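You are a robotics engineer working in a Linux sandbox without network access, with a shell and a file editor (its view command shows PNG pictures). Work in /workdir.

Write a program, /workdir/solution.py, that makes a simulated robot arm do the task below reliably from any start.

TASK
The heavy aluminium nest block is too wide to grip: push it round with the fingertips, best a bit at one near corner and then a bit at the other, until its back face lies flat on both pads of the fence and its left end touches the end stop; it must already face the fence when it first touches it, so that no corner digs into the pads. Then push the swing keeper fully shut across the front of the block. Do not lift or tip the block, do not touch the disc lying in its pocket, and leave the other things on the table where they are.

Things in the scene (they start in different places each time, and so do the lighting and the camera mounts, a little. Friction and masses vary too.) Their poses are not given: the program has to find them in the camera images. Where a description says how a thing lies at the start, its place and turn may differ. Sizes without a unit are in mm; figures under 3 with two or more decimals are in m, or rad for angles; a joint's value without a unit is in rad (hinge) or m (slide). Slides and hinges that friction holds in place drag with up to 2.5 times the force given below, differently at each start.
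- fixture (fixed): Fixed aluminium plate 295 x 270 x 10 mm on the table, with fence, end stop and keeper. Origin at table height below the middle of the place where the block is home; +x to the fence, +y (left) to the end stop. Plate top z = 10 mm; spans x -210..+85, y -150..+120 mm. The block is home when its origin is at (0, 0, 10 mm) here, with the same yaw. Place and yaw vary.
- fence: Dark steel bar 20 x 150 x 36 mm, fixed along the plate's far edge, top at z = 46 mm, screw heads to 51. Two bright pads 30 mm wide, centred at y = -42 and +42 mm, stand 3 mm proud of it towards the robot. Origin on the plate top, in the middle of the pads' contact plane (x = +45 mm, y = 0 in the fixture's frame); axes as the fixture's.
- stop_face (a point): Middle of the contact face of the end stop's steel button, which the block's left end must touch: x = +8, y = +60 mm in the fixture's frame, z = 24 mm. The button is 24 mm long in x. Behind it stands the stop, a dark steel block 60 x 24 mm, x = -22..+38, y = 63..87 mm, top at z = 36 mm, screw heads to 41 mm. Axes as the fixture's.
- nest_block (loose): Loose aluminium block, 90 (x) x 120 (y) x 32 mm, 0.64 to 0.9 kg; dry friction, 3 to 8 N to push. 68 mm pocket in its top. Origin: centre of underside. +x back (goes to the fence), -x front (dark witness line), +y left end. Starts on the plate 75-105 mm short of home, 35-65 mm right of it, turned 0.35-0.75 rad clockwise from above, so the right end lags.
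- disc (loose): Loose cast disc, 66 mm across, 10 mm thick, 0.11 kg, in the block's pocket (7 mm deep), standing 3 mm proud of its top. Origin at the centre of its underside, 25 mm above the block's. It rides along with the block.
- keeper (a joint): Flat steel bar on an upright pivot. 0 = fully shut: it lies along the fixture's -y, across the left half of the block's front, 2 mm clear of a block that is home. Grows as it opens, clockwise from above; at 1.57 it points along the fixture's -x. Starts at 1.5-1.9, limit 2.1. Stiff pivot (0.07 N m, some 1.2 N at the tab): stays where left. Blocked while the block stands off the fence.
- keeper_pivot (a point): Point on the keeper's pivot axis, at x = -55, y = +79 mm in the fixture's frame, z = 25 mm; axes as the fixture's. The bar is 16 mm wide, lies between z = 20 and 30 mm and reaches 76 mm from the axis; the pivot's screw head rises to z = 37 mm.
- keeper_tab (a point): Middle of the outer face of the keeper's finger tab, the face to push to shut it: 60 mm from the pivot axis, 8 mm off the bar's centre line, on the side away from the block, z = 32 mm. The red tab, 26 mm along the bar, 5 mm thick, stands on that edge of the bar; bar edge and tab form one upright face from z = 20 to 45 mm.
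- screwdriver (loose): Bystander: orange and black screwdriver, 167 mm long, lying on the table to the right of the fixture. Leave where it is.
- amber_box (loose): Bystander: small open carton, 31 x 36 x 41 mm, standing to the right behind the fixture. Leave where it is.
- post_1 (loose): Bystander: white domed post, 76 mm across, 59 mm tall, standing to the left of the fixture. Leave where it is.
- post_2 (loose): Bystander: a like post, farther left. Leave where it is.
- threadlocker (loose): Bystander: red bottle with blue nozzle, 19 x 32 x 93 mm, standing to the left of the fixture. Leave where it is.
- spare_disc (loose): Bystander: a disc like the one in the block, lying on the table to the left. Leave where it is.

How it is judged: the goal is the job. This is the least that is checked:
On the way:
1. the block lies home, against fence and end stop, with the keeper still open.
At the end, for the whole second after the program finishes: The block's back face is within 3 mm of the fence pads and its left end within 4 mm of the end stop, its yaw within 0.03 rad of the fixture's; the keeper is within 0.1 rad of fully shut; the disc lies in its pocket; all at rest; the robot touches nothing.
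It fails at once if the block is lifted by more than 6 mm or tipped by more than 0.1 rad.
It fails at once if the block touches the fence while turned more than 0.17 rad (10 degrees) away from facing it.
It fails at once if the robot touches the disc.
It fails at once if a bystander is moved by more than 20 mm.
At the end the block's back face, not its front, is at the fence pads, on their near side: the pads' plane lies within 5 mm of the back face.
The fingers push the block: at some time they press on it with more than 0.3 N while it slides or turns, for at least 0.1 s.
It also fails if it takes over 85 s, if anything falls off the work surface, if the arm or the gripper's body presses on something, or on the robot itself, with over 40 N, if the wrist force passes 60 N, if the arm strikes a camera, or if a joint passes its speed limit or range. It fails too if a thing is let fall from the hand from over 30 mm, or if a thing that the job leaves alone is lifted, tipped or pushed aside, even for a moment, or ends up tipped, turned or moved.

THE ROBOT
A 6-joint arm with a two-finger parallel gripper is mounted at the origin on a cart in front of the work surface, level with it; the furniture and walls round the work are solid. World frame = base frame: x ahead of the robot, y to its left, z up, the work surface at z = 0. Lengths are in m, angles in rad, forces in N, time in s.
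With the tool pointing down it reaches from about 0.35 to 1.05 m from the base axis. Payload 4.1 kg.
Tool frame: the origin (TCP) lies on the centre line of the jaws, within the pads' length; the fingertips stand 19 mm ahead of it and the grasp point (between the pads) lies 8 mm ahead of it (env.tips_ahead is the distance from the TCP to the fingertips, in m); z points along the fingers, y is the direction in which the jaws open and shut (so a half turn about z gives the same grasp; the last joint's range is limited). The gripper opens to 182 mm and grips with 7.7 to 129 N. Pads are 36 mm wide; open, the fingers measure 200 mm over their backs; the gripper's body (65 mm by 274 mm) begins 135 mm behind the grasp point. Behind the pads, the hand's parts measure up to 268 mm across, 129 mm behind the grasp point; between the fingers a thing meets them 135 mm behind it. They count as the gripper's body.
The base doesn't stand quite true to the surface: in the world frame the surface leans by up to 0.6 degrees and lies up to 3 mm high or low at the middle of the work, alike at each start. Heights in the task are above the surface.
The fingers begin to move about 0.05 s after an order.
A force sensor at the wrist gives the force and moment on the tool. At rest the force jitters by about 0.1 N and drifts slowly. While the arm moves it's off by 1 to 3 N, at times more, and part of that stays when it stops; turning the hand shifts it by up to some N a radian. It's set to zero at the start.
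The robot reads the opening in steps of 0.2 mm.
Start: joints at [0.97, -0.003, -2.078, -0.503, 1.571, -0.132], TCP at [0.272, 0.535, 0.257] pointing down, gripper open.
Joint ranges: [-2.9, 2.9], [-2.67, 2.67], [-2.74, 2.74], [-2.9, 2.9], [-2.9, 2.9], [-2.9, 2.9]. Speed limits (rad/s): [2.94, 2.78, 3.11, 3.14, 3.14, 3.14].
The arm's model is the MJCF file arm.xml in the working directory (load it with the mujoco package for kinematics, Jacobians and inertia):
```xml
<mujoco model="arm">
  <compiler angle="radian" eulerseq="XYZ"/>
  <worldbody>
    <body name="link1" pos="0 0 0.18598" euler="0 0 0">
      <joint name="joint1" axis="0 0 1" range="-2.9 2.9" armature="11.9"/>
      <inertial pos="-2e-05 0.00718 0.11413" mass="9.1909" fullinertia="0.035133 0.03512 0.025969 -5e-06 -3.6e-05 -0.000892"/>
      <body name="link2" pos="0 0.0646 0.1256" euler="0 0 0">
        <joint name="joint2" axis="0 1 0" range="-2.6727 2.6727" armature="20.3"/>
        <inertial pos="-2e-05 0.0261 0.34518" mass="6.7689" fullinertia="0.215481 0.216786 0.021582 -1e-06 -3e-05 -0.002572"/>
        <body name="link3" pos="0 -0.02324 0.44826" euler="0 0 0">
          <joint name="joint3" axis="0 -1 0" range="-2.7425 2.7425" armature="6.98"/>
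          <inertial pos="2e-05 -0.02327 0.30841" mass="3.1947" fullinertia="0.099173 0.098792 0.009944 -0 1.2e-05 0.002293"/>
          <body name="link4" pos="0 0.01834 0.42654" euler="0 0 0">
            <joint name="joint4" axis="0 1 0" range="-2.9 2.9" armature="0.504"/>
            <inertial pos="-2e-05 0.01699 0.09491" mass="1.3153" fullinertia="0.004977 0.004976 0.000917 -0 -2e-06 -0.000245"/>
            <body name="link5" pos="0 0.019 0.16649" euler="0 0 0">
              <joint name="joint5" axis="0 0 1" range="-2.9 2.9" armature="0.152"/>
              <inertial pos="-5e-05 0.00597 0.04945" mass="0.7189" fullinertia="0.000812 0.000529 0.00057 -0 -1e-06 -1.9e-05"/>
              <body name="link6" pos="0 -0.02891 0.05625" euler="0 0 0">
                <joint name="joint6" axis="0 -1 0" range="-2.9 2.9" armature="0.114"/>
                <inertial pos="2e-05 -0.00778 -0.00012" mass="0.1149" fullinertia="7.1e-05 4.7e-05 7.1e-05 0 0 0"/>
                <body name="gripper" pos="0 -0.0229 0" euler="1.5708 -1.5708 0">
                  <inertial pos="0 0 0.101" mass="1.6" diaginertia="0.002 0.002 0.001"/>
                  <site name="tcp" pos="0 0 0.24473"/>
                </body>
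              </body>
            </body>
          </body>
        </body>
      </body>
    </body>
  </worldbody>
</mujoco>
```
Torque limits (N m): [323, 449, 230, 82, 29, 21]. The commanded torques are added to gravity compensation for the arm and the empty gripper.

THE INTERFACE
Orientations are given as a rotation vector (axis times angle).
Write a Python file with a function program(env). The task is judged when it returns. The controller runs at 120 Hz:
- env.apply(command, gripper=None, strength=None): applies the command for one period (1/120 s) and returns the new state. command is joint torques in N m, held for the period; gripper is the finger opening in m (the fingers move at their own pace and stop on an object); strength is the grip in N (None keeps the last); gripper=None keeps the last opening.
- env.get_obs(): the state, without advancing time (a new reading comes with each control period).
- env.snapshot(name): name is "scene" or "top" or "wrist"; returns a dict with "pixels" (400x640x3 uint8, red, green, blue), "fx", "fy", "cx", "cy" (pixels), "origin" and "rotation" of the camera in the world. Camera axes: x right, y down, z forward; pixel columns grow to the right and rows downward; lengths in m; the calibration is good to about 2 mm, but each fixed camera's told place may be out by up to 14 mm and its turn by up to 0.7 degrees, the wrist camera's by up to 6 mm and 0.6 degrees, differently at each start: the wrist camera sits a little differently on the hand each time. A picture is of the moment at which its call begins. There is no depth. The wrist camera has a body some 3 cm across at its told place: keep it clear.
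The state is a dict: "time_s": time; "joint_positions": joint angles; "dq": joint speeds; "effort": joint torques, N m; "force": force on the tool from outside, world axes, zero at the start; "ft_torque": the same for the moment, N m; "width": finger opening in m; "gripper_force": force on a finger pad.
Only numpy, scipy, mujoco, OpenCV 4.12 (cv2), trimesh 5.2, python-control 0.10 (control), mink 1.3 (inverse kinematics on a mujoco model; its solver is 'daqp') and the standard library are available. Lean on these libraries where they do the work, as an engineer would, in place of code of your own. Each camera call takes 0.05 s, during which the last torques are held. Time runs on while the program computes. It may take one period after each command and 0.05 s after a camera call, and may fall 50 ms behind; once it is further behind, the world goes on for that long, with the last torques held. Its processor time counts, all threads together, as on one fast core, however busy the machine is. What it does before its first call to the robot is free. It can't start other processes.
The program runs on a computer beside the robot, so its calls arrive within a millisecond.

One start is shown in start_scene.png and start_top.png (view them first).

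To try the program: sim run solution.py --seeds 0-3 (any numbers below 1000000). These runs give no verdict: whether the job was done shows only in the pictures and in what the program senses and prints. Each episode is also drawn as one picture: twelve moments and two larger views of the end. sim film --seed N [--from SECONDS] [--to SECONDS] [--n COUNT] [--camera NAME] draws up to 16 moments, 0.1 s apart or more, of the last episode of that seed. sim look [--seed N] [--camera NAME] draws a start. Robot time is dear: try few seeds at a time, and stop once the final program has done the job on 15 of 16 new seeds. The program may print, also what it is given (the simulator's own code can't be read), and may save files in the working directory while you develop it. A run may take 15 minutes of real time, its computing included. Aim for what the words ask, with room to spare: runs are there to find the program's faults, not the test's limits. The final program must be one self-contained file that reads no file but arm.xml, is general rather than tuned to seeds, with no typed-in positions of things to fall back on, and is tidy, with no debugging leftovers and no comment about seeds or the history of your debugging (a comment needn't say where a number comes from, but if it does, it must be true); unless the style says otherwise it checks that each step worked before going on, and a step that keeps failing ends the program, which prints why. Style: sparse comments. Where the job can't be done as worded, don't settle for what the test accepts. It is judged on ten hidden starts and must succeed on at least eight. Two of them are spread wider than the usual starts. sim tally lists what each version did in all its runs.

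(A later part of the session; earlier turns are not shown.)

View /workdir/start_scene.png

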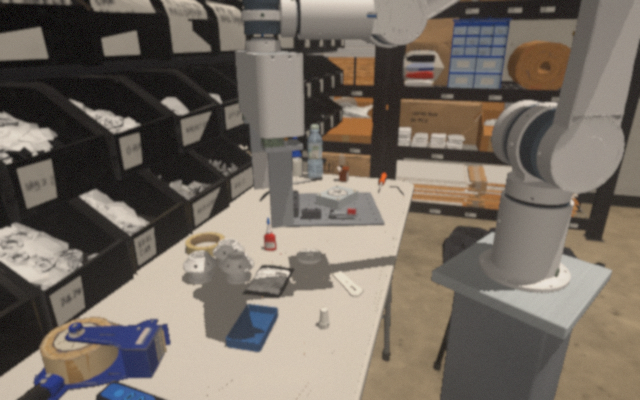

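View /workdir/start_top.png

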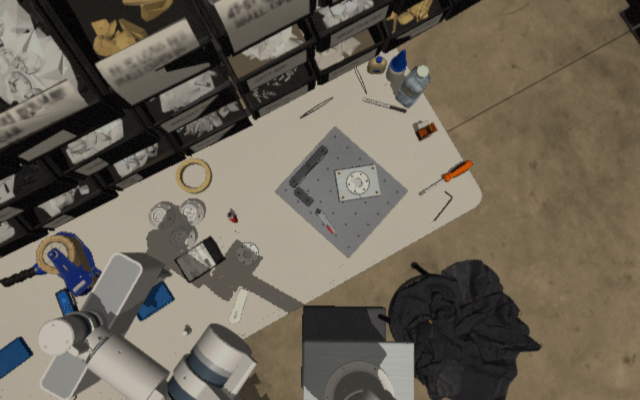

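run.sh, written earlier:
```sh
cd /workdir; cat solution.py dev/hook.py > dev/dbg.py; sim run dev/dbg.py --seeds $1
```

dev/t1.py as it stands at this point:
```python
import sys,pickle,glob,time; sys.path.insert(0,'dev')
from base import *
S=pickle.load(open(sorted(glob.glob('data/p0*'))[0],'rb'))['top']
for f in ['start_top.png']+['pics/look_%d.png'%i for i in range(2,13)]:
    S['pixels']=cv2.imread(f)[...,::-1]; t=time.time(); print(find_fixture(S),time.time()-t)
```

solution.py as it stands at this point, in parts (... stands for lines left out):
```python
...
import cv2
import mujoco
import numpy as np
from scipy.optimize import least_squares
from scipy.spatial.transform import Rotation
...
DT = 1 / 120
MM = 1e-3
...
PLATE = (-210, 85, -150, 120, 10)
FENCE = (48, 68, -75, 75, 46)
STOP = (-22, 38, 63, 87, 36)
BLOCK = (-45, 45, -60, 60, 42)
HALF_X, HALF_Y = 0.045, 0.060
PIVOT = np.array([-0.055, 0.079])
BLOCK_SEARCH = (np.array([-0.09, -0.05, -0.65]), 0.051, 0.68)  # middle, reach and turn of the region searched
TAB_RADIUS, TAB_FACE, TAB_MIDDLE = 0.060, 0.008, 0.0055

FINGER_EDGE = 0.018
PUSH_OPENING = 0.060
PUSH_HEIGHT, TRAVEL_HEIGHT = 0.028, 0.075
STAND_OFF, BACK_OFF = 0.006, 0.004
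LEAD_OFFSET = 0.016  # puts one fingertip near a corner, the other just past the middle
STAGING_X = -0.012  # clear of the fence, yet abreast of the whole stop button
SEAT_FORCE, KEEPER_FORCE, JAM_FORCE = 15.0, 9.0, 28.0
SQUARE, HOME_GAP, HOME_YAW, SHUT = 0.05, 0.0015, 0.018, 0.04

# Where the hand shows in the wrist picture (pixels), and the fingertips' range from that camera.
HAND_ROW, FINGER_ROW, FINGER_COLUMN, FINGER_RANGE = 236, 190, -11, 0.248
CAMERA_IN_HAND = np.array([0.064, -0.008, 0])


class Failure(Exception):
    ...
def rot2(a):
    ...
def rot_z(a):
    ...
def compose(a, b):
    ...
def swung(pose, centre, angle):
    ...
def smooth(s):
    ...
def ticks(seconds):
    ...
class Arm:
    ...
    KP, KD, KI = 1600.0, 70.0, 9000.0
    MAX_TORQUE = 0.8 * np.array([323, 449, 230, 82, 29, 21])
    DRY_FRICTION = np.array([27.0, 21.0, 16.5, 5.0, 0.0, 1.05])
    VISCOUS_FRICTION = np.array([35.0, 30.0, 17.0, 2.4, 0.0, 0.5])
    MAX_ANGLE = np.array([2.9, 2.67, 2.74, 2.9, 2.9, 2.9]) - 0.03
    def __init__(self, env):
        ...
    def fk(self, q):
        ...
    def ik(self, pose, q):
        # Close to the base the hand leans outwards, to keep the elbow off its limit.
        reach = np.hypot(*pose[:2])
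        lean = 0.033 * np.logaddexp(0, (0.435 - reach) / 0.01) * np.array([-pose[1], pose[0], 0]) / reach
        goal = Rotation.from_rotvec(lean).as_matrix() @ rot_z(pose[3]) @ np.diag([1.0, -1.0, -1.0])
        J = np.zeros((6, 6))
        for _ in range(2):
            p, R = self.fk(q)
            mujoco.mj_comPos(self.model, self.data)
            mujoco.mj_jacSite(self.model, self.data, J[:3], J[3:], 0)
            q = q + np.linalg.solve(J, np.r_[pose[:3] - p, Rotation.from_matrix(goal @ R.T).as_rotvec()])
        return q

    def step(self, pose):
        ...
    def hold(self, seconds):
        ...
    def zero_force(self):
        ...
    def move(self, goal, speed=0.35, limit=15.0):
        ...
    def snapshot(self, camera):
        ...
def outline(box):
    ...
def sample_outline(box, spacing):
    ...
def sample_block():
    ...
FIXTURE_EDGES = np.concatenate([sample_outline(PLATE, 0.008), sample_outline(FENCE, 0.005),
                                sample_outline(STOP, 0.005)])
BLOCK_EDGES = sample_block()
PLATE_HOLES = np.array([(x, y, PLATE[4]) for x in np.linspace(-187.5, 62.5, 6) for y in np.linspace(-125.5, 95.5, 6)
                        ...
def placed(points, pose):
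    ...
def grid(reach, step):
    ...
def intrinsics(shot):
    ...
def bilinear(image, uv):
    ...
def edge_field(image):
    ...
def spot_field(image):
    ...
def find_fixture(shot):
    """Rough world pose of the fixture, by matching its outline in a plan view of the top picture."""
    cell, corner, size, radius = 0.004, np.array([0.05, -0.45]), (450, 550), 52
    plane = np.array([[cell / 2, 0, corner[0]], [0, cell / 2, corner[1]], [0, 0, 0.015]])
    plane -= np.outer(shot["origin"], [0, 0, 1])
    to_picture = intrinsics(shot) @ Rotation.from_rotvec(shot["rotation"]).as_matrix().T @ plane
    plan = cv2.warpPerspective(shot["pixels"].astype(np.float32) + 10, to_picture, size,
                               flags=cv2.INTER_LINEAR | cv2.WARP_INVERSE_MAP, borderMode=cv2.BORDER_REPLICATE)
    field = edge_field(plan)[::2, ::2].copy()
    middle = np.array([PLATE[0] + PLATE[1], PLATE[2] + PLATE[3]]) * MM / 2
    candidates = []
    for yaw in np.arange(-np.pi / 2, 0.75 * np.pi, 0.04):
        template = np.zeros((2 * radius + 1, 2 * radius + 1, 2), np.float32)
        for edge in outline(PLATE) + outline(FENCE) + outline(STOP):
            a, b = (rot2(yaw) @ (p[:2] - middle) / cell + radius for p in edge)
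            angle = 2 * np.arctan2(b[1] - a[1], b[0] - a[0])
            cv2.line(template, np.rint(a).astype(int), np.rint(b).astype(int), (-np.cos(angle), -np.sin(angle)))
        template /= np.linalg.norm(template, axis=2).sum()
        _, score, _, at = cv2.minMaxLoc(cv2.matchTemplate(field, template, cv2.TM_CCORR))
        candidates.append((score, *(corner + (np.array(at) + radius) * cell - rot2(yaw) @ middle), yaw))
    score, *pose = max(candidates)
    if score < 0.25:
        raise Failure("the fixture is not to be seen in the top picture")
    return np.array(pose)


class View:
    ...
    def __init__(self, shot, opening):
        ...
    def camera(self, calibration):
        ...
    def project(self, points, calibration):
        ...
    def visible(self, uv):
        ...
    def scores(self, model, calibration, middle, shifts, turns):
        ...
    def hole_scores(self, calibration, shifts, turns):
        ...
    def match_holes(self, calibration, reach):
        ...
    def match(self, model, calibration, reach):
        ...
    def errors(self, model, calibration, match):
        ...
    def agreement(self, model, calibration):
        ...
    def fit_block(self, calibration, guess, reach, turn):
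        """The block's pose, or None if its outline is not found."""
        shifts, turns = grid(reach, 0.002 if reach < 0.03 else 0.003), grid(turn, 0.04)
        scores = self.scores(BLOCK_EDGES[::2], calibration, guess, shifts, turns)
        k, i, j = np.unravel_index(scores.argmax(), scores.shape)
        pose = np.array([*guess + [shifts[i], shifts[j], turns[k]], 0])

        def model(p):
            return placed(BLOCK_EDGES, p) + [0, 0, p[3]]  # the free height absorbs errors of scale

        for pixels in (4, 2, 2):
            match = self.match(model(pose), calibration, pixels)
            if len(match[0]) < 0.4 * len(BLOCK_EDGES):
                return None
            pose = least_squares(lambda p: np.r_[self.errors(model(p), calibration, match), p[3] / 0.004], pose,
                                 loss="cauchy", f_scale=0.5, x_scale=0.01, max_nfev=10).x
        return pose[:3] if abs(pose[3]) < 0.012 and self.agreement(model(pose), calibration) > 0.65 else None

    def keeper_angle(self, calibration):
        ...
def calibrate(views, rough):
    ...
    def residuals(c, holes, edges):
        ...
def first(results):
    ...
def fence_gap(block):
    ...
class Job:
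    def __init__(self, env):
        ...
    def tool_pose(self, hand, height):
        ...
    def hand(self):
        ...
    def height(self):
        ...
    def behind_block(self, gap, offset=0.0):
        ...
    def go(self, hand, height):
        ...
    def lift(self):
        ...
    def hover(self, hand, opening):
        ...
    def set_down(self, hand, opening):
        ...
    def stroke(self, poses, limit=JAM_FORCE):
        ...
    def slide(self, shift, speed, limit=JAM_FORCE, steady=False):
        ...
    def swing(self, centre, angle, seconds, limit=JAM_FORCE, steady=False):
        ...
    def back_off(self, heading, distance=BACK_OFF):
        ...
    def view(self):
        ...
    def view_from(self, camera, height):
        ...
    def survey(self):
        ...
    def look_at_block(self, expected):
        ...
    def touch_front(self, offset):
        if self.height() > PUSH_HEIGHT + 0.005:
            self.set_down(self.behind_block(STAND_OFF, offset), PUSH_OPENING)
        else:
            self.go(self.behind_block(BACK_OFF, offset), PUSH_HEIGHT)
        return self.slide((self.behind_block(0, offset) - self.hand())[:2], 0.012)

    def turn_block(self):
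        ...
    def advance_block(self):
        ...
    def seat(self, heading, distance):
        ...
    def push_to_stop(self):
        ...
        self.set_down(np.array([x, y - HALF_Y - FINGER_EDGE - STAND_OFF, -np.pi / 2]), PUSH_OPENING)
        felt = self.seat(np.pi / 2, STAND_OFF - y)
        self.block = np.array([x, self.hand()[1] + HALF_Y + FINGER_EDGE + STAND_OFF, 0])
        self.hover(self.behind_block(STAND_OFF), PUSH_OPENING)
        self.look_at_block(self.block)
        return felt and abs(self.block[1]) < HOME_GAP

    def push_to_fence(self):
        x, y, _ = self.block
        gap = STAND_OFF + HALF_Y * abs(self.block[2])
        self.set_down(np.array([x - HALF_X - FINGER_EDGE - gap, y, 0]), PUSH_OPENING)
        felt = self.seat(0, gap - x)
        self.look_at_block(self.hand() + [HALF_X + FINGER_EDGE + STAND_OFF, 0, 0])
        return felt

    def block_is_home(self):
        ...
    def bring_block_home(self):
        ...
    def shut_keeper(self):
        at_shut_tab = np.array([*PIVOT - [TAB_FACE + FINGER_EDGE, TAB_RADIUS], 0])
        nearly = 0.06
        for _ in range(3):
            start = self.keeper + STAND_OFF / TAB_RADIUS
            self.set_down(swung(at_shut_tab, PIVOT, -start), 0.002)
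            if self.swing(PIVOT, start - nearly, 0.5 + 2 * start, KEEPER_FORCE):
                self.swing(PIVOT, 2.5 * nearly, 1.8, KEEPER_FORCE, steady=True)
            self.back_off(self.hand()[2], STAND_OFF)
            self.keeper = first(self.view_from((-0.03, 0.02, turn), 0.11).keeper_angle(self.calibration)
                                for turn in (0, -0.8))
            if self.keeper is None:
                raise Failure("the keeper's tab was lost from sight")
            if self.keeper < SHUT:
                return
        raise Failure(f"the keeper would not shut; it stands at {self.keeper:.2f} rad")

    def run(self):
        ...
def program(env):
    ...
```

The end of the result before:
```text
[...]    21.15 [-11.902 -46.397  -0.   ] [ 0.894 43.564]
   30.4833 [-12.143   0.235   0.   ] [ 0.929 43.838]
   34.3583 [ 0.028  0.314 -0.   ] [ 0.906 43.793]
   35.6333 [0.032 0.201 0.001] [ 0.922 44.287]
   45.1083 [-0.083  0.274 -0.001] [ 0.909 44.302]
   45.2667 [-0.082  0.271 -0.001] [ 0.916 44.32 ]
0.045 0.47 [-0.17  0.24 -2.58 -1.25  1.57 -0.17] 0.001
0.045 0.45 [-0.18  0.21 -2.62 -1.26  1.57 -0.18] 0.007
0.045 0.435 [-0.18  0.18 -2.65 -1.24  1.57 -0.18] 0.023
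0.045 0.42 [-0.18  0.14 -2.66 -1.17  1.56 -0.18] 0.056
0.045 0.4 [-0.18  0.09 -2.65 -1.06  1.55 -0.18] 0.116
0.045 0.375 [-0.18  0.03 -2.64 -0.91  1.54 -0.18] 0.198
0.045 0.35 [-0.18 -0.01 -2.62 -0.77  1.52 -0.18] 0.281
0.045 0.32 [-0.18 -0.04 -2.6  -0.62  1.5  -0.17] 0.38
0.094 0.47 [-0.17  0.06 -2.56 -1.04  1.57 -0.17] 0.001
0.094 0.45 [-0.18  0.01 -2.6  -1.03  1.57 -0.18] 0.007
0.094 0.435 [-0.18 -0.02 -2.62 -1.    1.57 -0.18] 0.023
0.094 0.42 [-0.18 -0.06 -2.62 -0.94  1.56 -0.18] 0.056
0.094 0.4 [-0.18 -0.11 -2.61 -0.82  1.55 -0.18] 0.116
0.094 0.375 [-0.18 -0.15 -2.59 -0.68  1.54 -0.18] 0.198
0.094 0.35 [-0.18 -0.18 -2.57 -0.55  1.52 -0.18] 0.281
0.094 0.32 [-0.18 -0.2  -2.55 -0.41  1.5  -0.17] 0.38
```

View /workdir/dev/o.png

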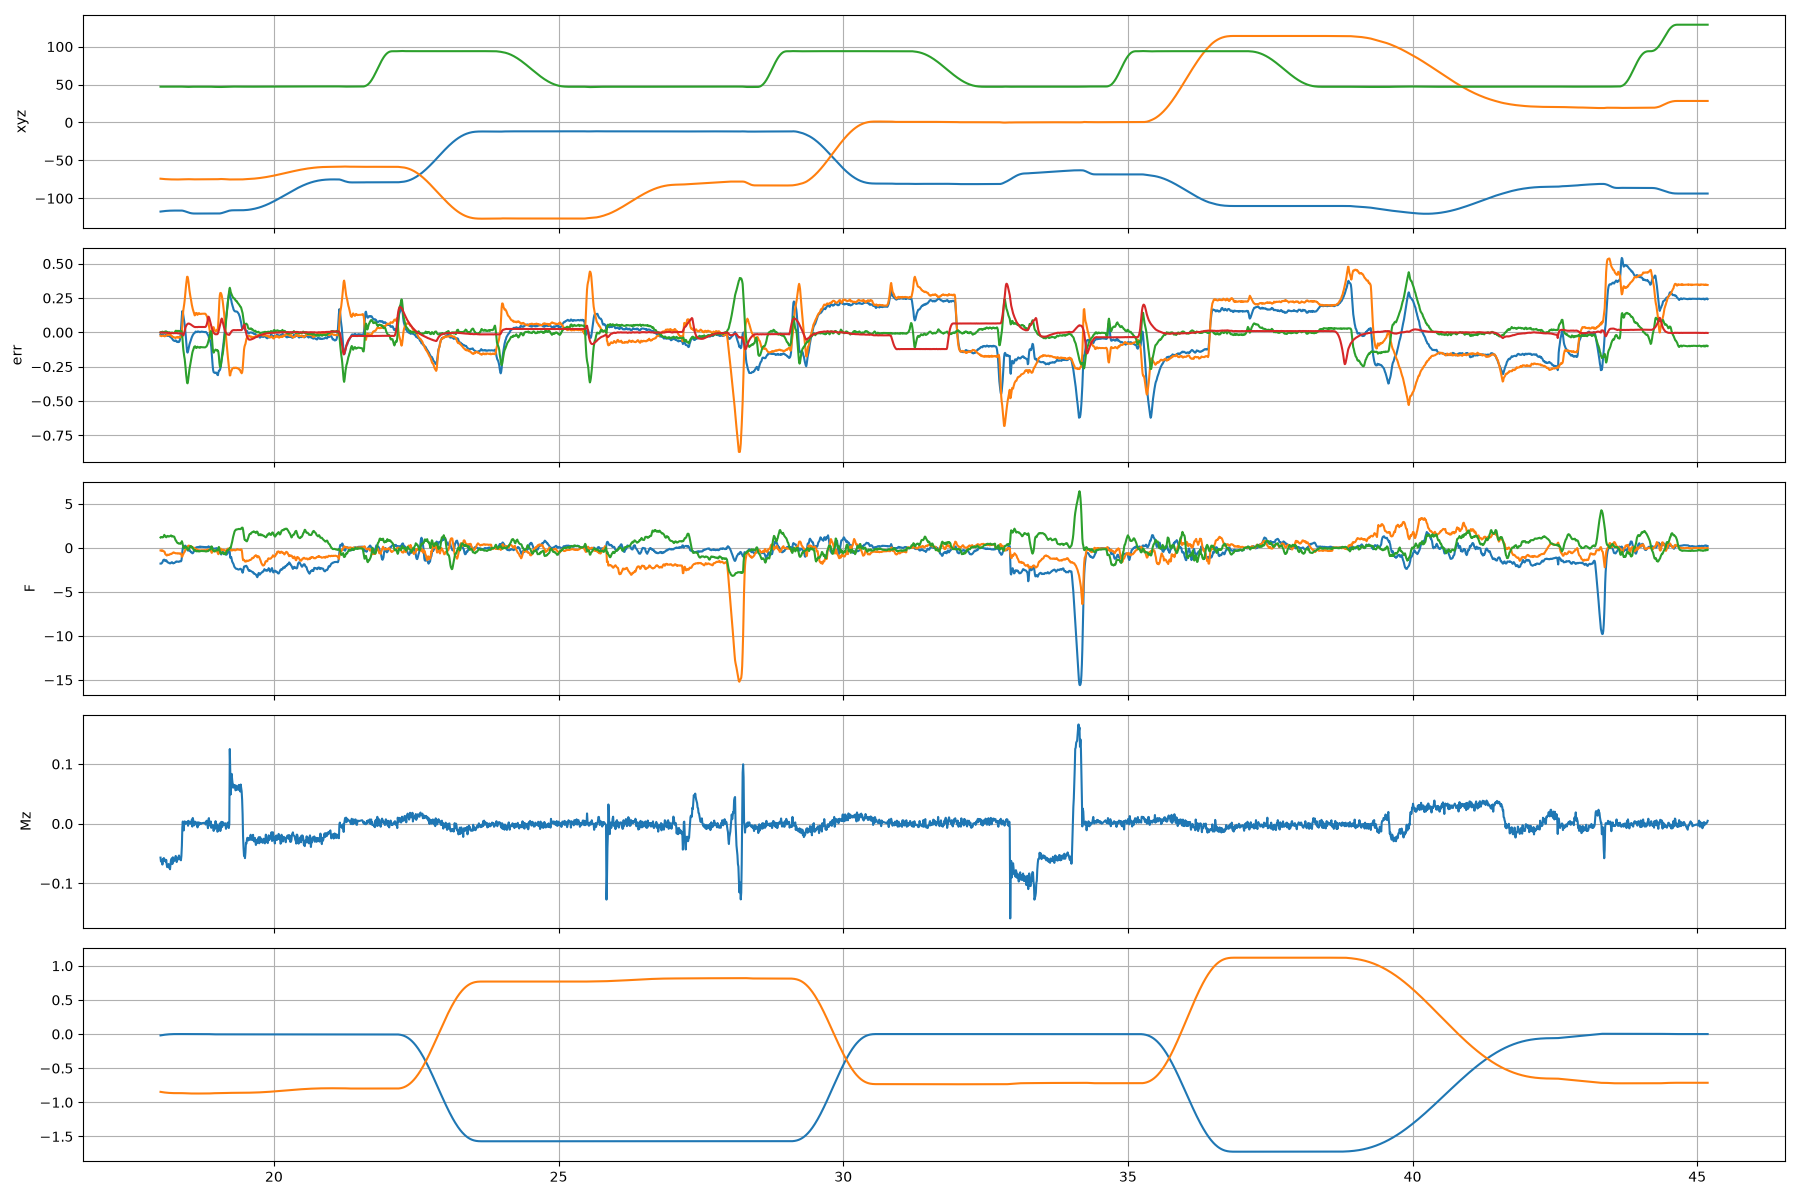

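```bash
cd /workdir; sed -i 's/calibration) > 0.65 else None/calibration) > 0.68 else None/' solution.py; sh dev/run.sh 9,5,7
```

```text
seed 9: ran (43.25 s, 1.04 s of it while the program computed)
  peaks (forces smoothed over 0.04 s; joint_speed as a share of its limit): {'wrist_N': 17.2, 'joint_speed': 0.74}
  printed:
      cal [0.5732 0.1262 0.8292] (array([ 0.5605,  0.1203,  0.8265,  0.0004,  0.0027, -0.0046, -0.0041, -0.0016,  0.0016, -0.0055, -0.0021,  0.    ]), np.float64(0.9005847953216374))
      t=6.3 exp [-90.   -50.    -0.65] got (array([-83.462, -37.678,  -0.553]), 0.92)
      keeper 1.5159720264077228
      t=12.2 exp [-73.42  -40.196  -0.368] got (array([-73.325, -39.806,  -0.367]), 0.89)
      t=14.4 exp [-63.017 -40.433  -0.184] got (array([-63.161, -40.349,  -0.183]), 0.89)
      t=16.6 exp [-52.944 -39.083   0.   ] got (array([-53.104, -38.843,   0.001]), 0.91)
      t=19.4 exp [-12.    -22.401   0.001] got (array([-12.119, -22.229,   0.003]), 0.89)
      t=27.7 exp [-12.119   0.792   0.   ] got (array([-11.941,   0.006,   0.001]), 0.93)
      t=31.6 exp [0.875 0.006 0.   ] got (array([-0.136,  0.043, -0.   ]), 0.9)
      keeper 0.004698833441536335
      t=41.7 exp [-0.136  0.043 -0.   ] got (array([-0.139,  0.012, -0.001]), 0.86)
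    Done: block -0.1, 0.0 mm and -0.001 rad from home, keeper at 0.005 rad
    data/r_112_24.pkl
seed 5: ran (47.76 s, 1.32 s of it while the program computed)
  peaks (forces smoothed over 0.04 s; joint_speed as a share of its limit): {'wrist_N': 15.76, 'joint_speed': 0.67}
  printed:
      cal [0.5957 0.1701 0.7092] (array([ 0.5963,  0.1711,  0.697 , -0.0002,  0.004 , -0.0034, -0.0041,  0.0029, -0.0005, -0.0017, -0.0003,  0.0025]), np.float64(0.9112426035502958))
      t=6.2 exp [-90.   -50.    -0.65] got (array([-103.268,  -53.599,   -0.903]), 0.94)
      keeper 1.6678645831527754
      t=12.4 exp [-92.629 -60.498  -0.677] got (array([-92.013, -60.92 ,  -0.683]), 0.91)
      t=14.8 exp [-80.018 -65.358  -0.455] got (array([-79.49 , -66.002,  -0.461]), 0.95)
      t=17.2 exp [-66.646 -67.696  -0.231] got (array([-65.861, -68.056,  -0.237]), 0.91)
      t=19.6 exp [-52.601 -66.777   0.   ] got (array([-51.908, -67.089,  -0.007]), 0.95)
      t=22.4 exp [-12.    -51.126  -0.007] got (array([-11.265, -51.216,  -0.012]), 0.9)
      t=31.9 exp [-11.265   1.167   0.   ] got (array([-11.812,   0.606,  -0.006]), 0.94)
      t=35.7 exp [0.292 0.606 0.   ] got (array([ 0.232,  0.637, -0.005]), 0.92)
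      keeper -0.002320003667531864
      t=46.2 exp [ 0.232  0.637 -0.005] got (array([-0.017,  0.434, -0.005]), 0.9)
    Done: block -0.0, 0.4 mm and -0.005 rad from home, keeper at -0.002 rad
    data/r_119_34.pkl
seed 7: ran (43.9 s, 1.22 s of it while the program computed)
  peaks (forces smoothed over 0.04 s; joint_speed as a share of its limit): {'wrist_N': 17.79, 'joint_speed': 0.68}
  printed:
      cal [0.5797 0.1861 0.7092] (array([ 0.5761,  0.1873,  0.6865,  0.0004,  0.0035, -0.0044, -0.0002, -0.0014,  0.0013,  0.0043, -0.0028,  0.0077]), np.float64(0.9132947976878613))
      t=6.1 exp [-90.   -50.    -0.65] got (array([-95.71 , -39.002,  -0.592]), 0.9)
      keeper 1.592406520339505
      t=12.1 exp [-85.05  -42.048  -0.395] got (array([-84.337, -41.878,  -0.394]), 0.91)
      t=14.4 exp [-73.289 -42.775  -0.197] got (array([-72.682, -42.854,  -0.198]), 0.87)
      t=16.7 exp [-61.642 -41.568   0.   ] got (array([-61.277, -41.806,  -0.002]), 0.88)
      t=19.8 exp [-12.    -22.095  -0.002] got (array([-11.457, -21.962,  -0.002]), 0.89)
      t=28.2 exp [-11.457   1.042   0.   ] got (array([-11.648,   0.372,   0.   ]), 0.94)
      t=32.0 exp [0.542 0.372 0.   ] got (array([ 0.643,  0.454, -0.001]), 0.87)
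      keeper -0.01095600960261646
      t=42.4 exp [ 0.643  0.454 -0.001] got (array([ 0.376,  0.334, -0.001]), 0.9)
    Done: block 0.4, 0.3 mm and -0.001 rad from home, keeper at -0.011 rad
    data/r_115_37.pkl
seed 5 drawn, picture: /workdir/pics/film_12_5.png
seed 7 drawn, picture: /workdir/pics/film_12_7.png
seed 9 drawn, picture: /workdir/pics/film_12_9.png
3 run
```

```bash
cd /workdir; python - <<'E'
import pickle,glob,numpy as np
for f in sorted(glob.glob('data/r_*')):
    d=pickle.load(open(f,'rb')); L=d['log']; a=d['cal'][2]
    Fx=L[:,9]*np.cos(a)+L[:,10]*np.sin(a); i=Fx.argmin()
    print(f,L[i,0].round(1),Fx[i].round(1),'line of force y mm',(-L[i,14]/Fx[i]*1e3).round(1),'min reach',np.hypot(L[:,5],L[:,6]).min().round(3),'q3',L[:,17].min().round(2))
E
python - <<'E'
s=open('/workdir/solution.py').read()
s=s.replace("PUSH_OPENING = 0.060\n","SPREAD, TOGETHER = 0.060, 0.002  # finger openings\n").replace("PUSH_OPENING","SPREAD")
s=s.replace("self.hover(self.behind_block(STAND_OFF), SPREAD)","self.hover(self.behind_block(STAND_OFF), TOGETHER)")
s=s.replace("- gap, y, 0]), SPREAD)","- gap, y, 0]), TOGETHER)").replace("-start), 0.002)","-start), TOGETHER)")
s=s.replace('''    def push_to_fence(self):
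''','''    def push_to_fence(self):
        """Pushes at the middle, fingers together, so that the block can settle flat on both pads."""
''')
open('/workdir/solution.py','w').write(s)
E
sh dev/run.sh 5,10
```

```text
data/r_112_24.pkl 31.2 -15.9 line of force y mm -21.4 min reach 0.418 q3 -2.66
data/r_115_37.pkl 31.6 -15.4 line of force y mm -0.4 min reach 0.463 q3 -2.6
data/r_119_34.pkl 35.3 -15.2 line of force y mm 17.1 min reach 0.475 q3 -2.57
data/r_119_36.pkl 34.4 -16.0 line of force y mm 2.4 min reach 0.481 q3 -2.56
data/r_124_43.pkl 34.2 -15.6 line of force y mm 8.3 min reach 0.507 q3 -2.49
data/r_129_22.pkl 34.6 -15.3 line of force y mm 0.5 min reach 0.483 q3 -2.49
data/r_130_12.pkl 34.0 -16.2 line of force y mm -4.8 min reach 0.486 q3 -2.5
seed 5: ran (47.82 s, 1.32 s of it while the program computed)
  peaks (forces smoothed over 0.04 s; joint_speed as a share of its limit): {'wrist_N': 16.76, 'joint_speed': 0.67}
  printed:
      cal [0.5957 0.1701 0.7092] (array([ 0.5963,  0.1711,  0.697 , -0.0002,  0.004 , -0.0034, -0.0041,  0.0029, -0.0005, -0.0017, -0.0003,  0.0025]), np.float64(0.9112426035502958))
      t=6.2 exp [-90.   -50.    -0.65] got (array([-103.268,  -53.599,   -0.903]), 0.94)
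      keeper 1.6678645831527754
      t=12.4 exp [-92.629 -60.498  -0.677] got (array([-92.013, -60.92 ,  -0.683]), 0.91)
      t=14.8 exp [-80.018 -65.358  -0.455] got (array([-79.49 , -66.002,  -0.461]), 0.95)
      t=17.2 exp [-66.646 -67.696  -0.231] got (array([-65.861, -68.056,  -0.237]), 0.91)
      t=19.6 exp [-52.601 -66.777   0.   ] got (array([-51.908, -67.089,  -0.007]), 0.95)
      t=22.4 exp [-12.    -51.126  -0.007] got (array([-11.265, -51.216,  -0.012]), 0.9)
      t=31.9 exp [-11.265   1.167   0.   ] got (array([-11.811,   0.605,  -0.006]), 0.94)
      t=35.8 exp [0.458 0.605 0.   ] got (array([ 0.479,  0.635, -0.   ]), 0.91)
      keeper 0.006039666893719833
      t=46.3 exp [ 0.479  0.635 -0.   ] got (array([ 0.216,  0.4  , -0.001]), 0.9)
    Done: block 0.2, 0.4 mm and -0.001 rad from home, keeper at 0.006 rad
    data/r_119_34.pkl
seed 10: ran (45.6 s, 1.49 s of it while the program computed)
  peaks (forces smoothed over 0.04 s; joint_speed as a share of its limit): {'wrist_N': 16.03, 'joint_speed': 0.71}
  printed:
      cal [0.6177 0.0965 0.6692] (array([ 0.6204,  0.0906,  0.6664, -0.0004,  0.0043, -0.0036,  0.0007, -0.0032, -0.0027,  0.0008,  0.0047,  0.0072]), np.float64(0.834319526627219))
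      t=6.5 exp [-90.   -50.    -0.65] got (array([-89.175, -60.765,  -0.583]), 0.91)
      keeper 1.7214736798319863
      t=12.8 exp [-78.644 -63.696  -0.389] got (array([-78.516, -63.665,  -0.391]), 0.93)
      t=15.1 exp [-67.562 -64.526  -0.195] got (array([-67.588, -64.682,  -0.197]), 0.93)
      t=17.3 exp [-56.592 -63.397   0.   ] got (array([-56.57 , -63.23 ,  -0.001]), 0.91)
      t=20.2 exp [-12.    -45.402  -0.001] got (array([-11.961, -45.551,  -0.001]), 0.92)
      t=29.6 exp [-11.961   0.958   0.   ] got (array([-12.133,   0.532,  -0.001]), 0.91)
      t=33.4 exp [0.5   0.532 0.   ] got (array([-0.167,  0.601, -0.   ]), 0.91)
      keeper 0.0024349365923801852
      t=44.0 exp [-0.167  0.601 -0.   ] got (array([-0.179,  0.461, -0.002]), 0.91)
    Done: block -0.2, 0.5 mm and -0.002 rad from home, keeper at 0.002 rad
    data/r_124_18.pkl
seed 5 drawn, picture: /workdir/pics/film_14_5.png
seed 10 drawn, picture: /workdir/pics/film_14_10.png
2 run
```

```bash
cd /workdir; sed -i 's/0.05, 0.0015, 0.018, 0.04/0.05, 0.002, 0.018, 0.04/; s/(450, 550), 52/(490, 550), 52/' solution.py
for s in $(seq 20 49); do sim look --seed $s --camera top >/dev/null; done
cat > dev/t10.py <<'E'
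import sys,pickle,glob,time; sys.path.insert(0,'.')
src=open('solution.py').read().replace("    score, *pose = max(candidates)","    C[:]=candidates\n    score, *pose = max(candidates)"); C=[]; exec(src)
S=pickle.load(open(sorted(glob.glob('data/p0*'))[0],'rb'))['top']
for f in sorted(glob.glob('pics/look_*.png'))[1:]:
    S['pixels']=cv2.imread(f)[...,::-1]; p=find_fixture(S); c=np.array(C)
    far=(abs(c[:,3]-p[2])>.3)|(np.hypot(*(c[:,1:3]-p[:2]).T)>.05)
    print(f,p.round(3),c[:,0].max().round(2),c[far,0].max().round(2))
E
python dev/t10.py
sed 's/(0.435 - reach)/(0.495 - reach)/' solution.py > dev/stress.py; cat dev/hook.py >> dev/stress.py; cat >> dev/stress.py <<'E'
_n=[0,0]; _h=Job.block_is_home; _sw=Job.swing
def h(self):
    _n[0]+=1
    return _n[0]>1 and _h(self)
def sw(self,c,a,s,limit=JAM_FORCE,steady=False):
    if c is PIVOT and not _n[1]:
        _n[1]=1; _sw(self,c,a*.6,s*.6,limit); return False
    return _sw(self,c,a,s,limit,steady)
Job.block_is_home=h; Job.swing=sw
E
sim run dev/stress.py --seeds 9
```

```text
pics/look_10.png [0.535 0.113 0.789] 0.61 0.3
pics/look_11.png [0.598 0.121 0.669] 0.52 0.34
pics/look_12.png [0.598 0.113 0.589] 0.59 0.33
pics/look_13.png [0.558 0.292 0.749] 0.57 0.3
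pics/look_14.png [0.538 0.129 0.589] 0.52 0.32
pics/look_15.png [0.574 0.224 0.749] 0.5 0.29
pics/look_16.png [0.568 0.155 0.629] 0.59 0.29
pics/look_17.png [0.61  0.148 0.749] 0.63 0.29
pics/look_18.png [0.634 0.161 0.669] 0.63 0.34
pics/look_19.png [0.527 0.205 0.789] 0.61 0.31
pics/look_2.png [0.611 0.235 0.869] 0.68 0.28
pics/look_20.png [0.654 0.085 0.669] 0.53 0.36
pics/look_21.png [0.546 0.241 0.669] 0.62 0.33
pics/look_22.png [0.514 0.125 0.669] 0.64 0.33
pics/look_23.png [0.57  0.096 0.749] 0.59 0.33
pics/look_24.png [0.61  0.124 0.749] 0.53 0.32
pics/look_25.png [0.552 0.17  0.709] 0.52 0.3
pics/look_26.png [0.566 0.109 0.669] 0.59 0.36
pics/look_27.png [0.567 0.145 0.789] 0.64 0.29
pics/look_28.png [0.597 0.194 0.829] 0.58 0.29
pics/look_29.png [0.532 0.134 0.709] 0.58 0.3
pics/look_3.png [0.606 0.205 0.669] 0.59 0.31
pics/look_30.png [0.555 0.153 0.789] 0.58 0.3
pics/look_31.png [0.559 0.093 0.789] 0.63 0.3
pics/look_32.png [0.552 0.146 0.709] 0.56 0.31
pics/look_33.png [0.602 0.149 0.589] 0.62 0.32
pics/look_34.png [0.615 0.209 0.789] 0.56 0.28
pics/look_35.png [0.538 0.176 0.749] 0.59 0.29
pics/look_36.png [0.649 0.118 0.829] 0.56 0.31
pics/look_37.png [0.623 0.059 0.869] 0.62 0.35
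pics/look_38.png [0.581 0.158 0.829] 0.61 0.32
pics/look_39.png [0.567 0.133 0.789] 0.66 0.3
pics/look_4.png [0.595 0.213 0.789] 0.62 0.29
pics/look_40.png [0.582 0.181 0.669] 0.69 0.33
pics/look_41.png [0.535 0.153 0.789] 0.55 0.33
pics/look_42.png [0.614 0.076 0.749] 0.57 0.32
pics/look_5.png [0.546 0.201 0.669] 0.53 0.33
pics/look_6.png [0.566 0.181 0.669] 0.49 0.33
pics/look_7.png [0.634 0.077 0.669] 0.5 0.3
pics/look_8.png [0.562 0.217 0.669] 0.61 0.27
pics/look_9.png [0.573 0.218 0.829] 0.55 0.3
seed 9: ran (59.35 s, 1.04 s of it while the program computed)
  peaks (forces smoothed over 0.04 s; joint_speed as a share of its limit): {'wrist_N': 17.29, 'joint_speed': 0.74}
  printed:
      cal [0.5732 0.1262 0.8292] (array([ 0.5605,  0.1203,  0.826 ,  0.0005,  0.0029, -0.0047, -0.004 , -0.0014,  0.0017, -0.0049, -0.0023,  0.0003]), np.float64(0.8987341772151899))
      t=6.4 exp [-90.   -50.    -0.65] got (array([-83.477, -37.599,  -0.553]), 0.93)
      keeper 1.5146368034547861
      t=12.2 exp [-73.422 -40.127  -0.369] got (array([-73.432, -39.263,  -0.368]), 0.9)
      t=14.4 exp [-63.114 -39.893  -0.184] got (array([-63.606, -40.273,  -0.183]), 0.9)
      t=16.6 exp [-53.391 -39.008   0.   ] got (array([-53.908, -39.966,  -0.002]), 0.89)
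      t=19.4 exp [-12.    -23.202  -0.002] got (array([-12.119, -23.023,  -0.   ]), 0.89)
      t=27.8 exp [-12.119   0.625   0.   ] got (array([-11.732,  -0.06 ,   0.003]), 0.93)
      t=31.6 exp [ 0.333 -0.06   0.   ] got (array([-0.204,  0.013, -0.   ]), 0.87)
      t=39.2 exp [-0.204  0.5    0.   ] got (array([-0.216,  0.003,  0.001]), 0.92)
      t=42.8 exp [0.75  0.003 0.   ] got (array([-0.166,  0.014,  0.   ]), 0.87)
      keeper 0.6950400985326102
      keeper 0.005495180050650972
      t=57.8 exp [-0.166  0.014  0.   ] got (array([-0.162, -0.026, -0.002]), 0.87)
    Done: block -0.2, -0.0 mm and -0.002 rad from home, keeper at 0.005 rad
    data/r_112_24.pkl
seed 9 drawn, picture: /workdir/pics/film_15_9.png
1 run
```

```bash
cd /workdir; sed -i 's/if score < 0.25/if score < 0.38/' solution.py; cat > dev/t11.py <<'E'
import sys,pickle,glob,time; sys.path.insert(0,'.')
from solution import *
S=pickle.load(open(sorted(glob.glob('data/p0*'))[0],'rb'))['top']
R=Rotation.from_rotvec(S['rotation']).as_matrix(); out=[]
for i in (13,21,15,19,35,41,22,29,20,37,42,36,23,31,18):
    im=cv2.imread('pics/look_%d.png'%i); S['pixels']=im[...,::-1]; p=find_fixture(S)
    T=np.eye(3); T[:2,:2]=rot2(p[2]); T[:2,2]=p[:2]
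    A=T@np.array([[0,-.002,.2],[-.002,0,.35],[0,0,1]]); A[2]=[0,0,.015]; A-=np.outer(S['origin'],[0,0,1])
    o=cv2.warpPerspective(im,intrinsics(S)@R.T@A,(370,260),flags=cv2.INTER_CUBIC|cv2.WARP_INVERSE_MAP)
    f=lambda x,y:(int((350-y)/2),int((200-x)/2))
    cv2.rectangle(o,f(-80,152),f(-145,90),(0,255,0)); cv2.rectangle(o,f(30,-120),f(-52,-175),(0,255,0)); cv2.putText(o,str(i+7),(5,20),0,.6,(0,0,255))
    out.append(o)
cv2.imwrite('dev/o.png',np.vstack([np.hstack(out[i:i+5]) for i in (0,5,10)]))
E
python dev/t11.py
```

View /workdir/dev/o.png

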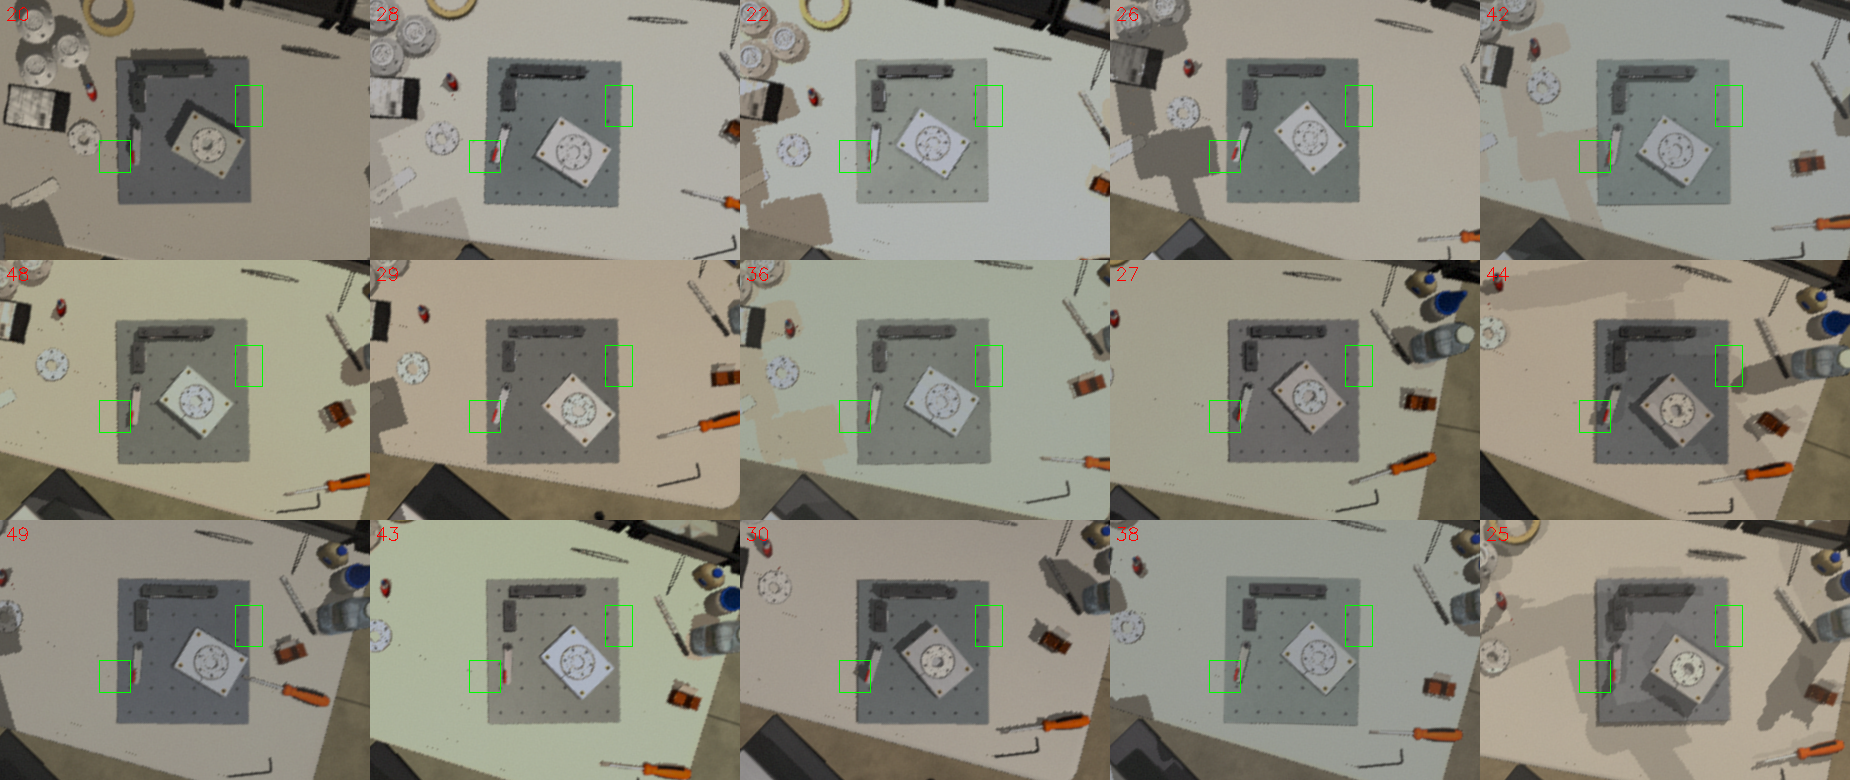

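```bash
cd /workdir; sed -n 1,160p solution.py; awk 'length>120' solution.py; python -m pyflakes solution.py 2>&1 | head -3
```

```bash
cd /workdir; sim run solution.py --seeds 20,29,44,49
```

```text
"""Push the nest block home against fence and end stop, then shut the keeper.

Planar poses are (x, y, yaw) in the fixture's frame unless said otherwise.
"""
import cv2
import mujoco
import numpy as np
from scipy.optimize import least_squares
from scipy.spatial.transform import Rotation

cv2.setNumThreads(1)

DT = 1 / 120
MM = 1e-3

# Top faces as (x0, x1, y0, y1, z) in mm.
PLATE = (-210, 85, -150, 120, 10)
FENCE = (48, 68, -75, 75, 46)
STOP = (-22, 38, 63, 87, 36)
BLOCK = (-45, 45, -60, 60, 42)
HALF_X, HALF_Y = 0.045, 0.060
PIVOT = np.array([-0.055, 0.079])
BLOCK_SEARCH = (np.array([-0.09, -0.05, -0.65]), 0.051, 0.68)  # middle, reach and turn of the region searched
TAB_RADIUS, TAB_FACE, TAB_MIDDLE = 0.060, 0.008, 0.0055

FINGER_EDGE = 0.018
SPREAD, TOGETHER = 0.060, 0.002  # finger openings
PUSH_HEIGHT, TRAVEL_HEIGHT = 0.028, 0.075
STAND_OFF, BACK_OFF = 0.006, 0.004
LEAD_OFFSET = 0.016  # puts one fingertip near a corner, the other just past the middle
STAGING_X = -0.012  # clear of the fence, yet abreast of the whole stop button
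SEAT_FORCE, KEEPER_FORCE, JAM_FORCE = 15.0, 9.0, 28.0
SQUARE, HOME_GAP, HOME_YAW, SHUT = 0.05, 0.002, 0.018, 0.04

# Where the hand shows in the wrist picture (pixels), and the fingertips' range from that camera.
HAND_ROW, FINGER_ROW, FINGER_COLUMN, FINGER_RANGE = 236, 190, -11, 0.248
CAMERA_IN_HAND = np.array([0.064, -0.008, 0])


class Failure(Exception):
    pass


def rot2(a):
    return np.array([[np.cos(a), -np.sin(a)], [np.sin(a), np.cos(a)]])


def rot_z(a):
    return Rotation.from_rotvec([0, 0, a]).as_matrix()


def compose(a, b):
    return np.array([*(a[:2] + rot2(a[2]) @ b[:2]), a[2] + b[2]])


def swung(pose, centre, angle):
    return np.array([*(centre + rot2(angle) @ (pose[:2] - centre)), pose[2] + angle])


def smooth(s):
    return s ** 3 * (10 - 15 * s + 6 * s * s)


def ticks(seconds):
    return np.linspace(0, 1, round(seconds / DT) + 1)[1:]


# ---------------------------------------------------------------- arm

class Arm:
    """Tracks world tool poses (x, y, z, yaw) with the tool pointing down."""

    KP, KD, KI = 1600.0, 70.0, 9000.0
    MAX_TORQUE = 0.8 * np.array([323, 449, 230, 82, 29, 21])
    DRY_FRICTION = np.array([27.0, 21.0, 16.5, 5.0, 0.0, 1.05])
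    VISCOUS_FRICTION = np.array([35.0, 30.0, 17.0, 2.4, 0.0, 0.5])
    MAX_ANGLE = np.array([2.9, 2.67, 2.74, 2.9, 2.9, 2.9]) - 0.03

    def __init__(self, env):
        self.env = env
        self.model = mujoco.MjModel.from_xml_path("arm.xml")
        self.model.opt.gravity[:] = 0
        self.data = mujoco.MjData(self.model)
        self.obs = env.get_obs()
        p, R = self.fk(self.obs["joint_positions"])
        self.pose = np.array([*p, np.arctan2(R[1, 0], R[0, 0])])
        self.q = self.ik(self.pose, self.obs["joint_positions"])
        self.dq, self.integral = np.zeros(6), np.zeros(6)
        self.force, self.force_zero = np.zeros(3), np.zeros(3)
        self.opening = None

    def fk(self, q):
        self.data.qpos[:] = q
        mujoco.mj_kinematics(self.model, self.data)
        return self.data.site_xpos[0].copy(), self.data.site_xmat[0].reshape(3, 3).copy()

    def ik(self, pose, q):
        # Close to the base the hand leans outwards, to keep the elbow off its limit.
        reach = np.hypot(*pose[:2])
        lean = 0.033 * np.logaddexp(0, (0.435 - reach) / 0.01) * np.array([-pose[1], pose[0], 0]) / reach
        goal = Rotation.from_rotvec(lean).as_matrix() @ rot_z(pose[3]) @ np.diag([1.0, -1.0, -1.0])
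        J = np.zeros((6, 6))
        for _ in range(2):
            p, R = self.fk(q)
            mujoco.mj_comPos(self.model, self.data)
            mujoco.mj_jacSite(self.model, self.data, J[:3], J[3:], 0)
            q = q + np.linalg.solve(J, np.r_[pose[:3] - p, Rotation.from_matrix(goal @ R.T).as_rotvec()])
        return q

    def step(self, pose):
        q_next = self.ik(pose, self.q)
        if np.any(np.abs(q_next) > self.MAX_ANGLE):
            raise Failure("the motion would take a joint out of its range")
        dq_next = (q_next - self.q) / DT
        q, dq = self.obs["joint_positions"], self.obs["dq"]
        error = self.q - q
        self.integral = np.clip(self.integral + self.KI * error * DT, -25, 25)
        acceleration = (np.clip((dq_next - self.dq) / DT, -12, 12) + self.KP * error
                        + self.KD * ((dq_next + self.dq) / 2 - dq) + self.integral)
        self.data.qpos[:], self.data.qvel[:] = q, dq
        mujoco.mj_forward(self.model, self.data)
        torque = np.zeros(6)
        mujoco.mj_mulM(self.model, self.data, torque, acceleration)
        torque += self.data.qfrc_bias + self.DRY_FRICTION * np.tanh(dq_next / 0.001) + self.VISCOUS_FRICTION * dq_next
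        self.pose, self.q, self.dq = pose, q_next, dq_next
        self.obs = self.env.apply(np.clip(torque, -self.MAX_TORQUE, self.MAX_TORQUE), gripper=self.opening)
        self.force += 0.3 * (self.obs["force"] - self.force_zero - self.force)

    def hold(self, seconds):
        for _ in range(round(seconds / DT)):
            self.step(self.pose)

    def zero_force(self):
        self.hold(0.15)
        self.force_zero, self.force = self.force_zero + self.force, np.zeros(3)

    def move(self, goal, speed=0.35, limit=15.0):
        """Moves in a straight line; stops and returns False if the force passes the limit."""
        start, change = self.pose, goal - self.pose
        distance, turn = np.linalg.norm(change[:3]), abs(change[3])
        seconds = max(1.5 * distance / speed, 2.6 * np.sqrt(distance), turn, 0.9 * np.sqrt(turn), 0.2)
        for s in smooth(ticks(seconds)):
            self.step(start + s * change)
            if np.linalg.norm(self.force) > limit:
                return False
        return True

    def snapshot(self, camera):
        """Takes a picture at rest; joint friction holds the arm until the next command."""
        self.hold(0.1)
        self.integral[:] = 0
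        self.obs = self.env.apply(np.zeros(6))
        return self.env.snapshot(camera)


# ---------------------------------------------------------------- vision

def outline(box):
    x0, x1, y0, y1, z = box
    corners = np.array([[x0, y0, z], [x1, y0, z], [x1, y1, z], [x0, y1, z]]) * MM
        return np.reshape([(bilinear(spots, at) * self.visible(at)).mean(1) for at in uv], (-1, len(shifts), len(shifts)))
            if abs(self.block[2]) < 2 * SQUARE and self.push_to_stop() and self.push_to_fence() and self.block_is_home():
```

```text
seed 20: ran (44.4 s, 1.27 s of it while the program computed)
  peaks (forces smoothed over 0.04 s; joint_speed as a share of its limit): {'wrist_N': 16.87, 'joint_speed': 0.72}
  printed:
    Done: block -0.0, 0.3 mm and -0.002 rad from home, keeper at -0.002 rad
seed 29: ran (48.33 s, 1.36 s of it while the program computed)
  peaks (forces smoothed over 0.04 s; joint_speed as a share of its limit): {'wrist_N': 16.31, 'joint_speed': 0.68}
  printed:
    Done: block -0.4, 0.2 mm and -0.001 rad from home, keeper at -0.000 rad
seed 44: ran (47.98 s, 1.4 s of it while the program computed)
  peaks (forces smoothed over 0.04 s; joint_speed as a share of its limit): {'wrist_N': 16.19, 'joint_speed': 0.67}
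  printed:
    Done: block 0.3, 0.4 mm and -0.001 rad from home, keeper at -0.005 rad
seed 49: ran (45.29 s, 1.42 s of it while the program computed)
  peaks (forces smoothed over 0.04 s; joint_speed as a share of its limit): {'wrist_N': 16.62, 'joint_speed': 0.74}
  printed:
    Done: block 0.2, 0.2 mm and -0.001 rad from home, keeper at -0.003 rad
seed 20 drawn, picture: /workdir/pics/film_19_20.png
seed 29 drawn, picture: /workdir/pics/film_19_29.png
seed 44 drawn, picture: /workdir/pics/film_19_44.png
seed 49 drawn, picture: /workdir/pics/film_19_49.png
4 run
```

View /workdir/pics/film_19_49.png

```bash
cd /workdir; sim film --seed 49 --camera top --from 0 --to 45 --n 12; sim film --seed 20 --camera scene --from 28 --to 44 --n 8
```

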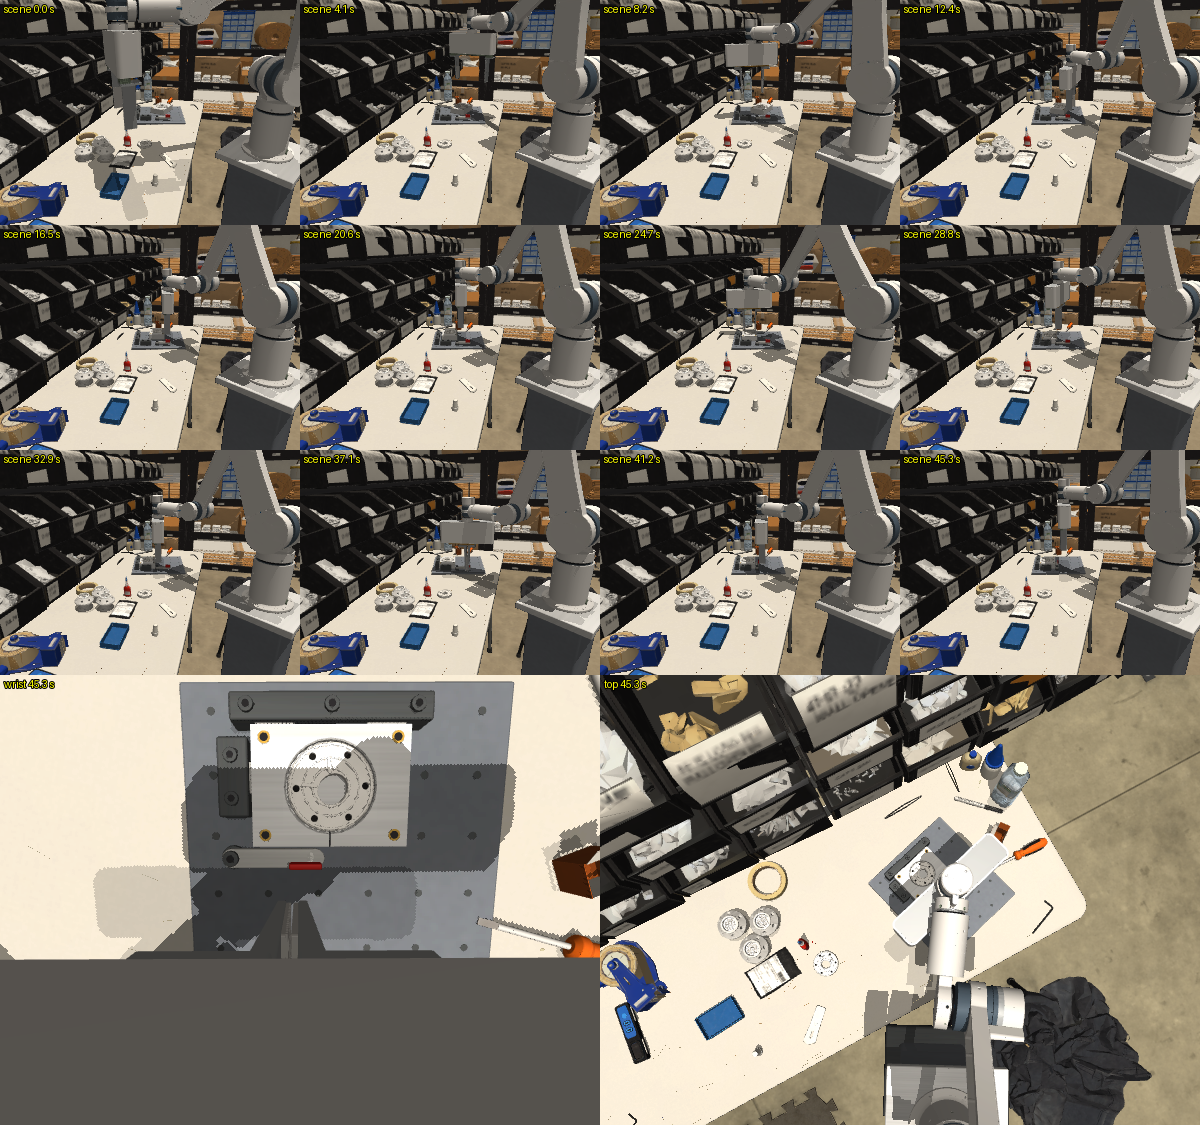

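```text
picture: /workdir/pics/part_0_49.png
picture: /workdir/pics/part_1_20.png
```

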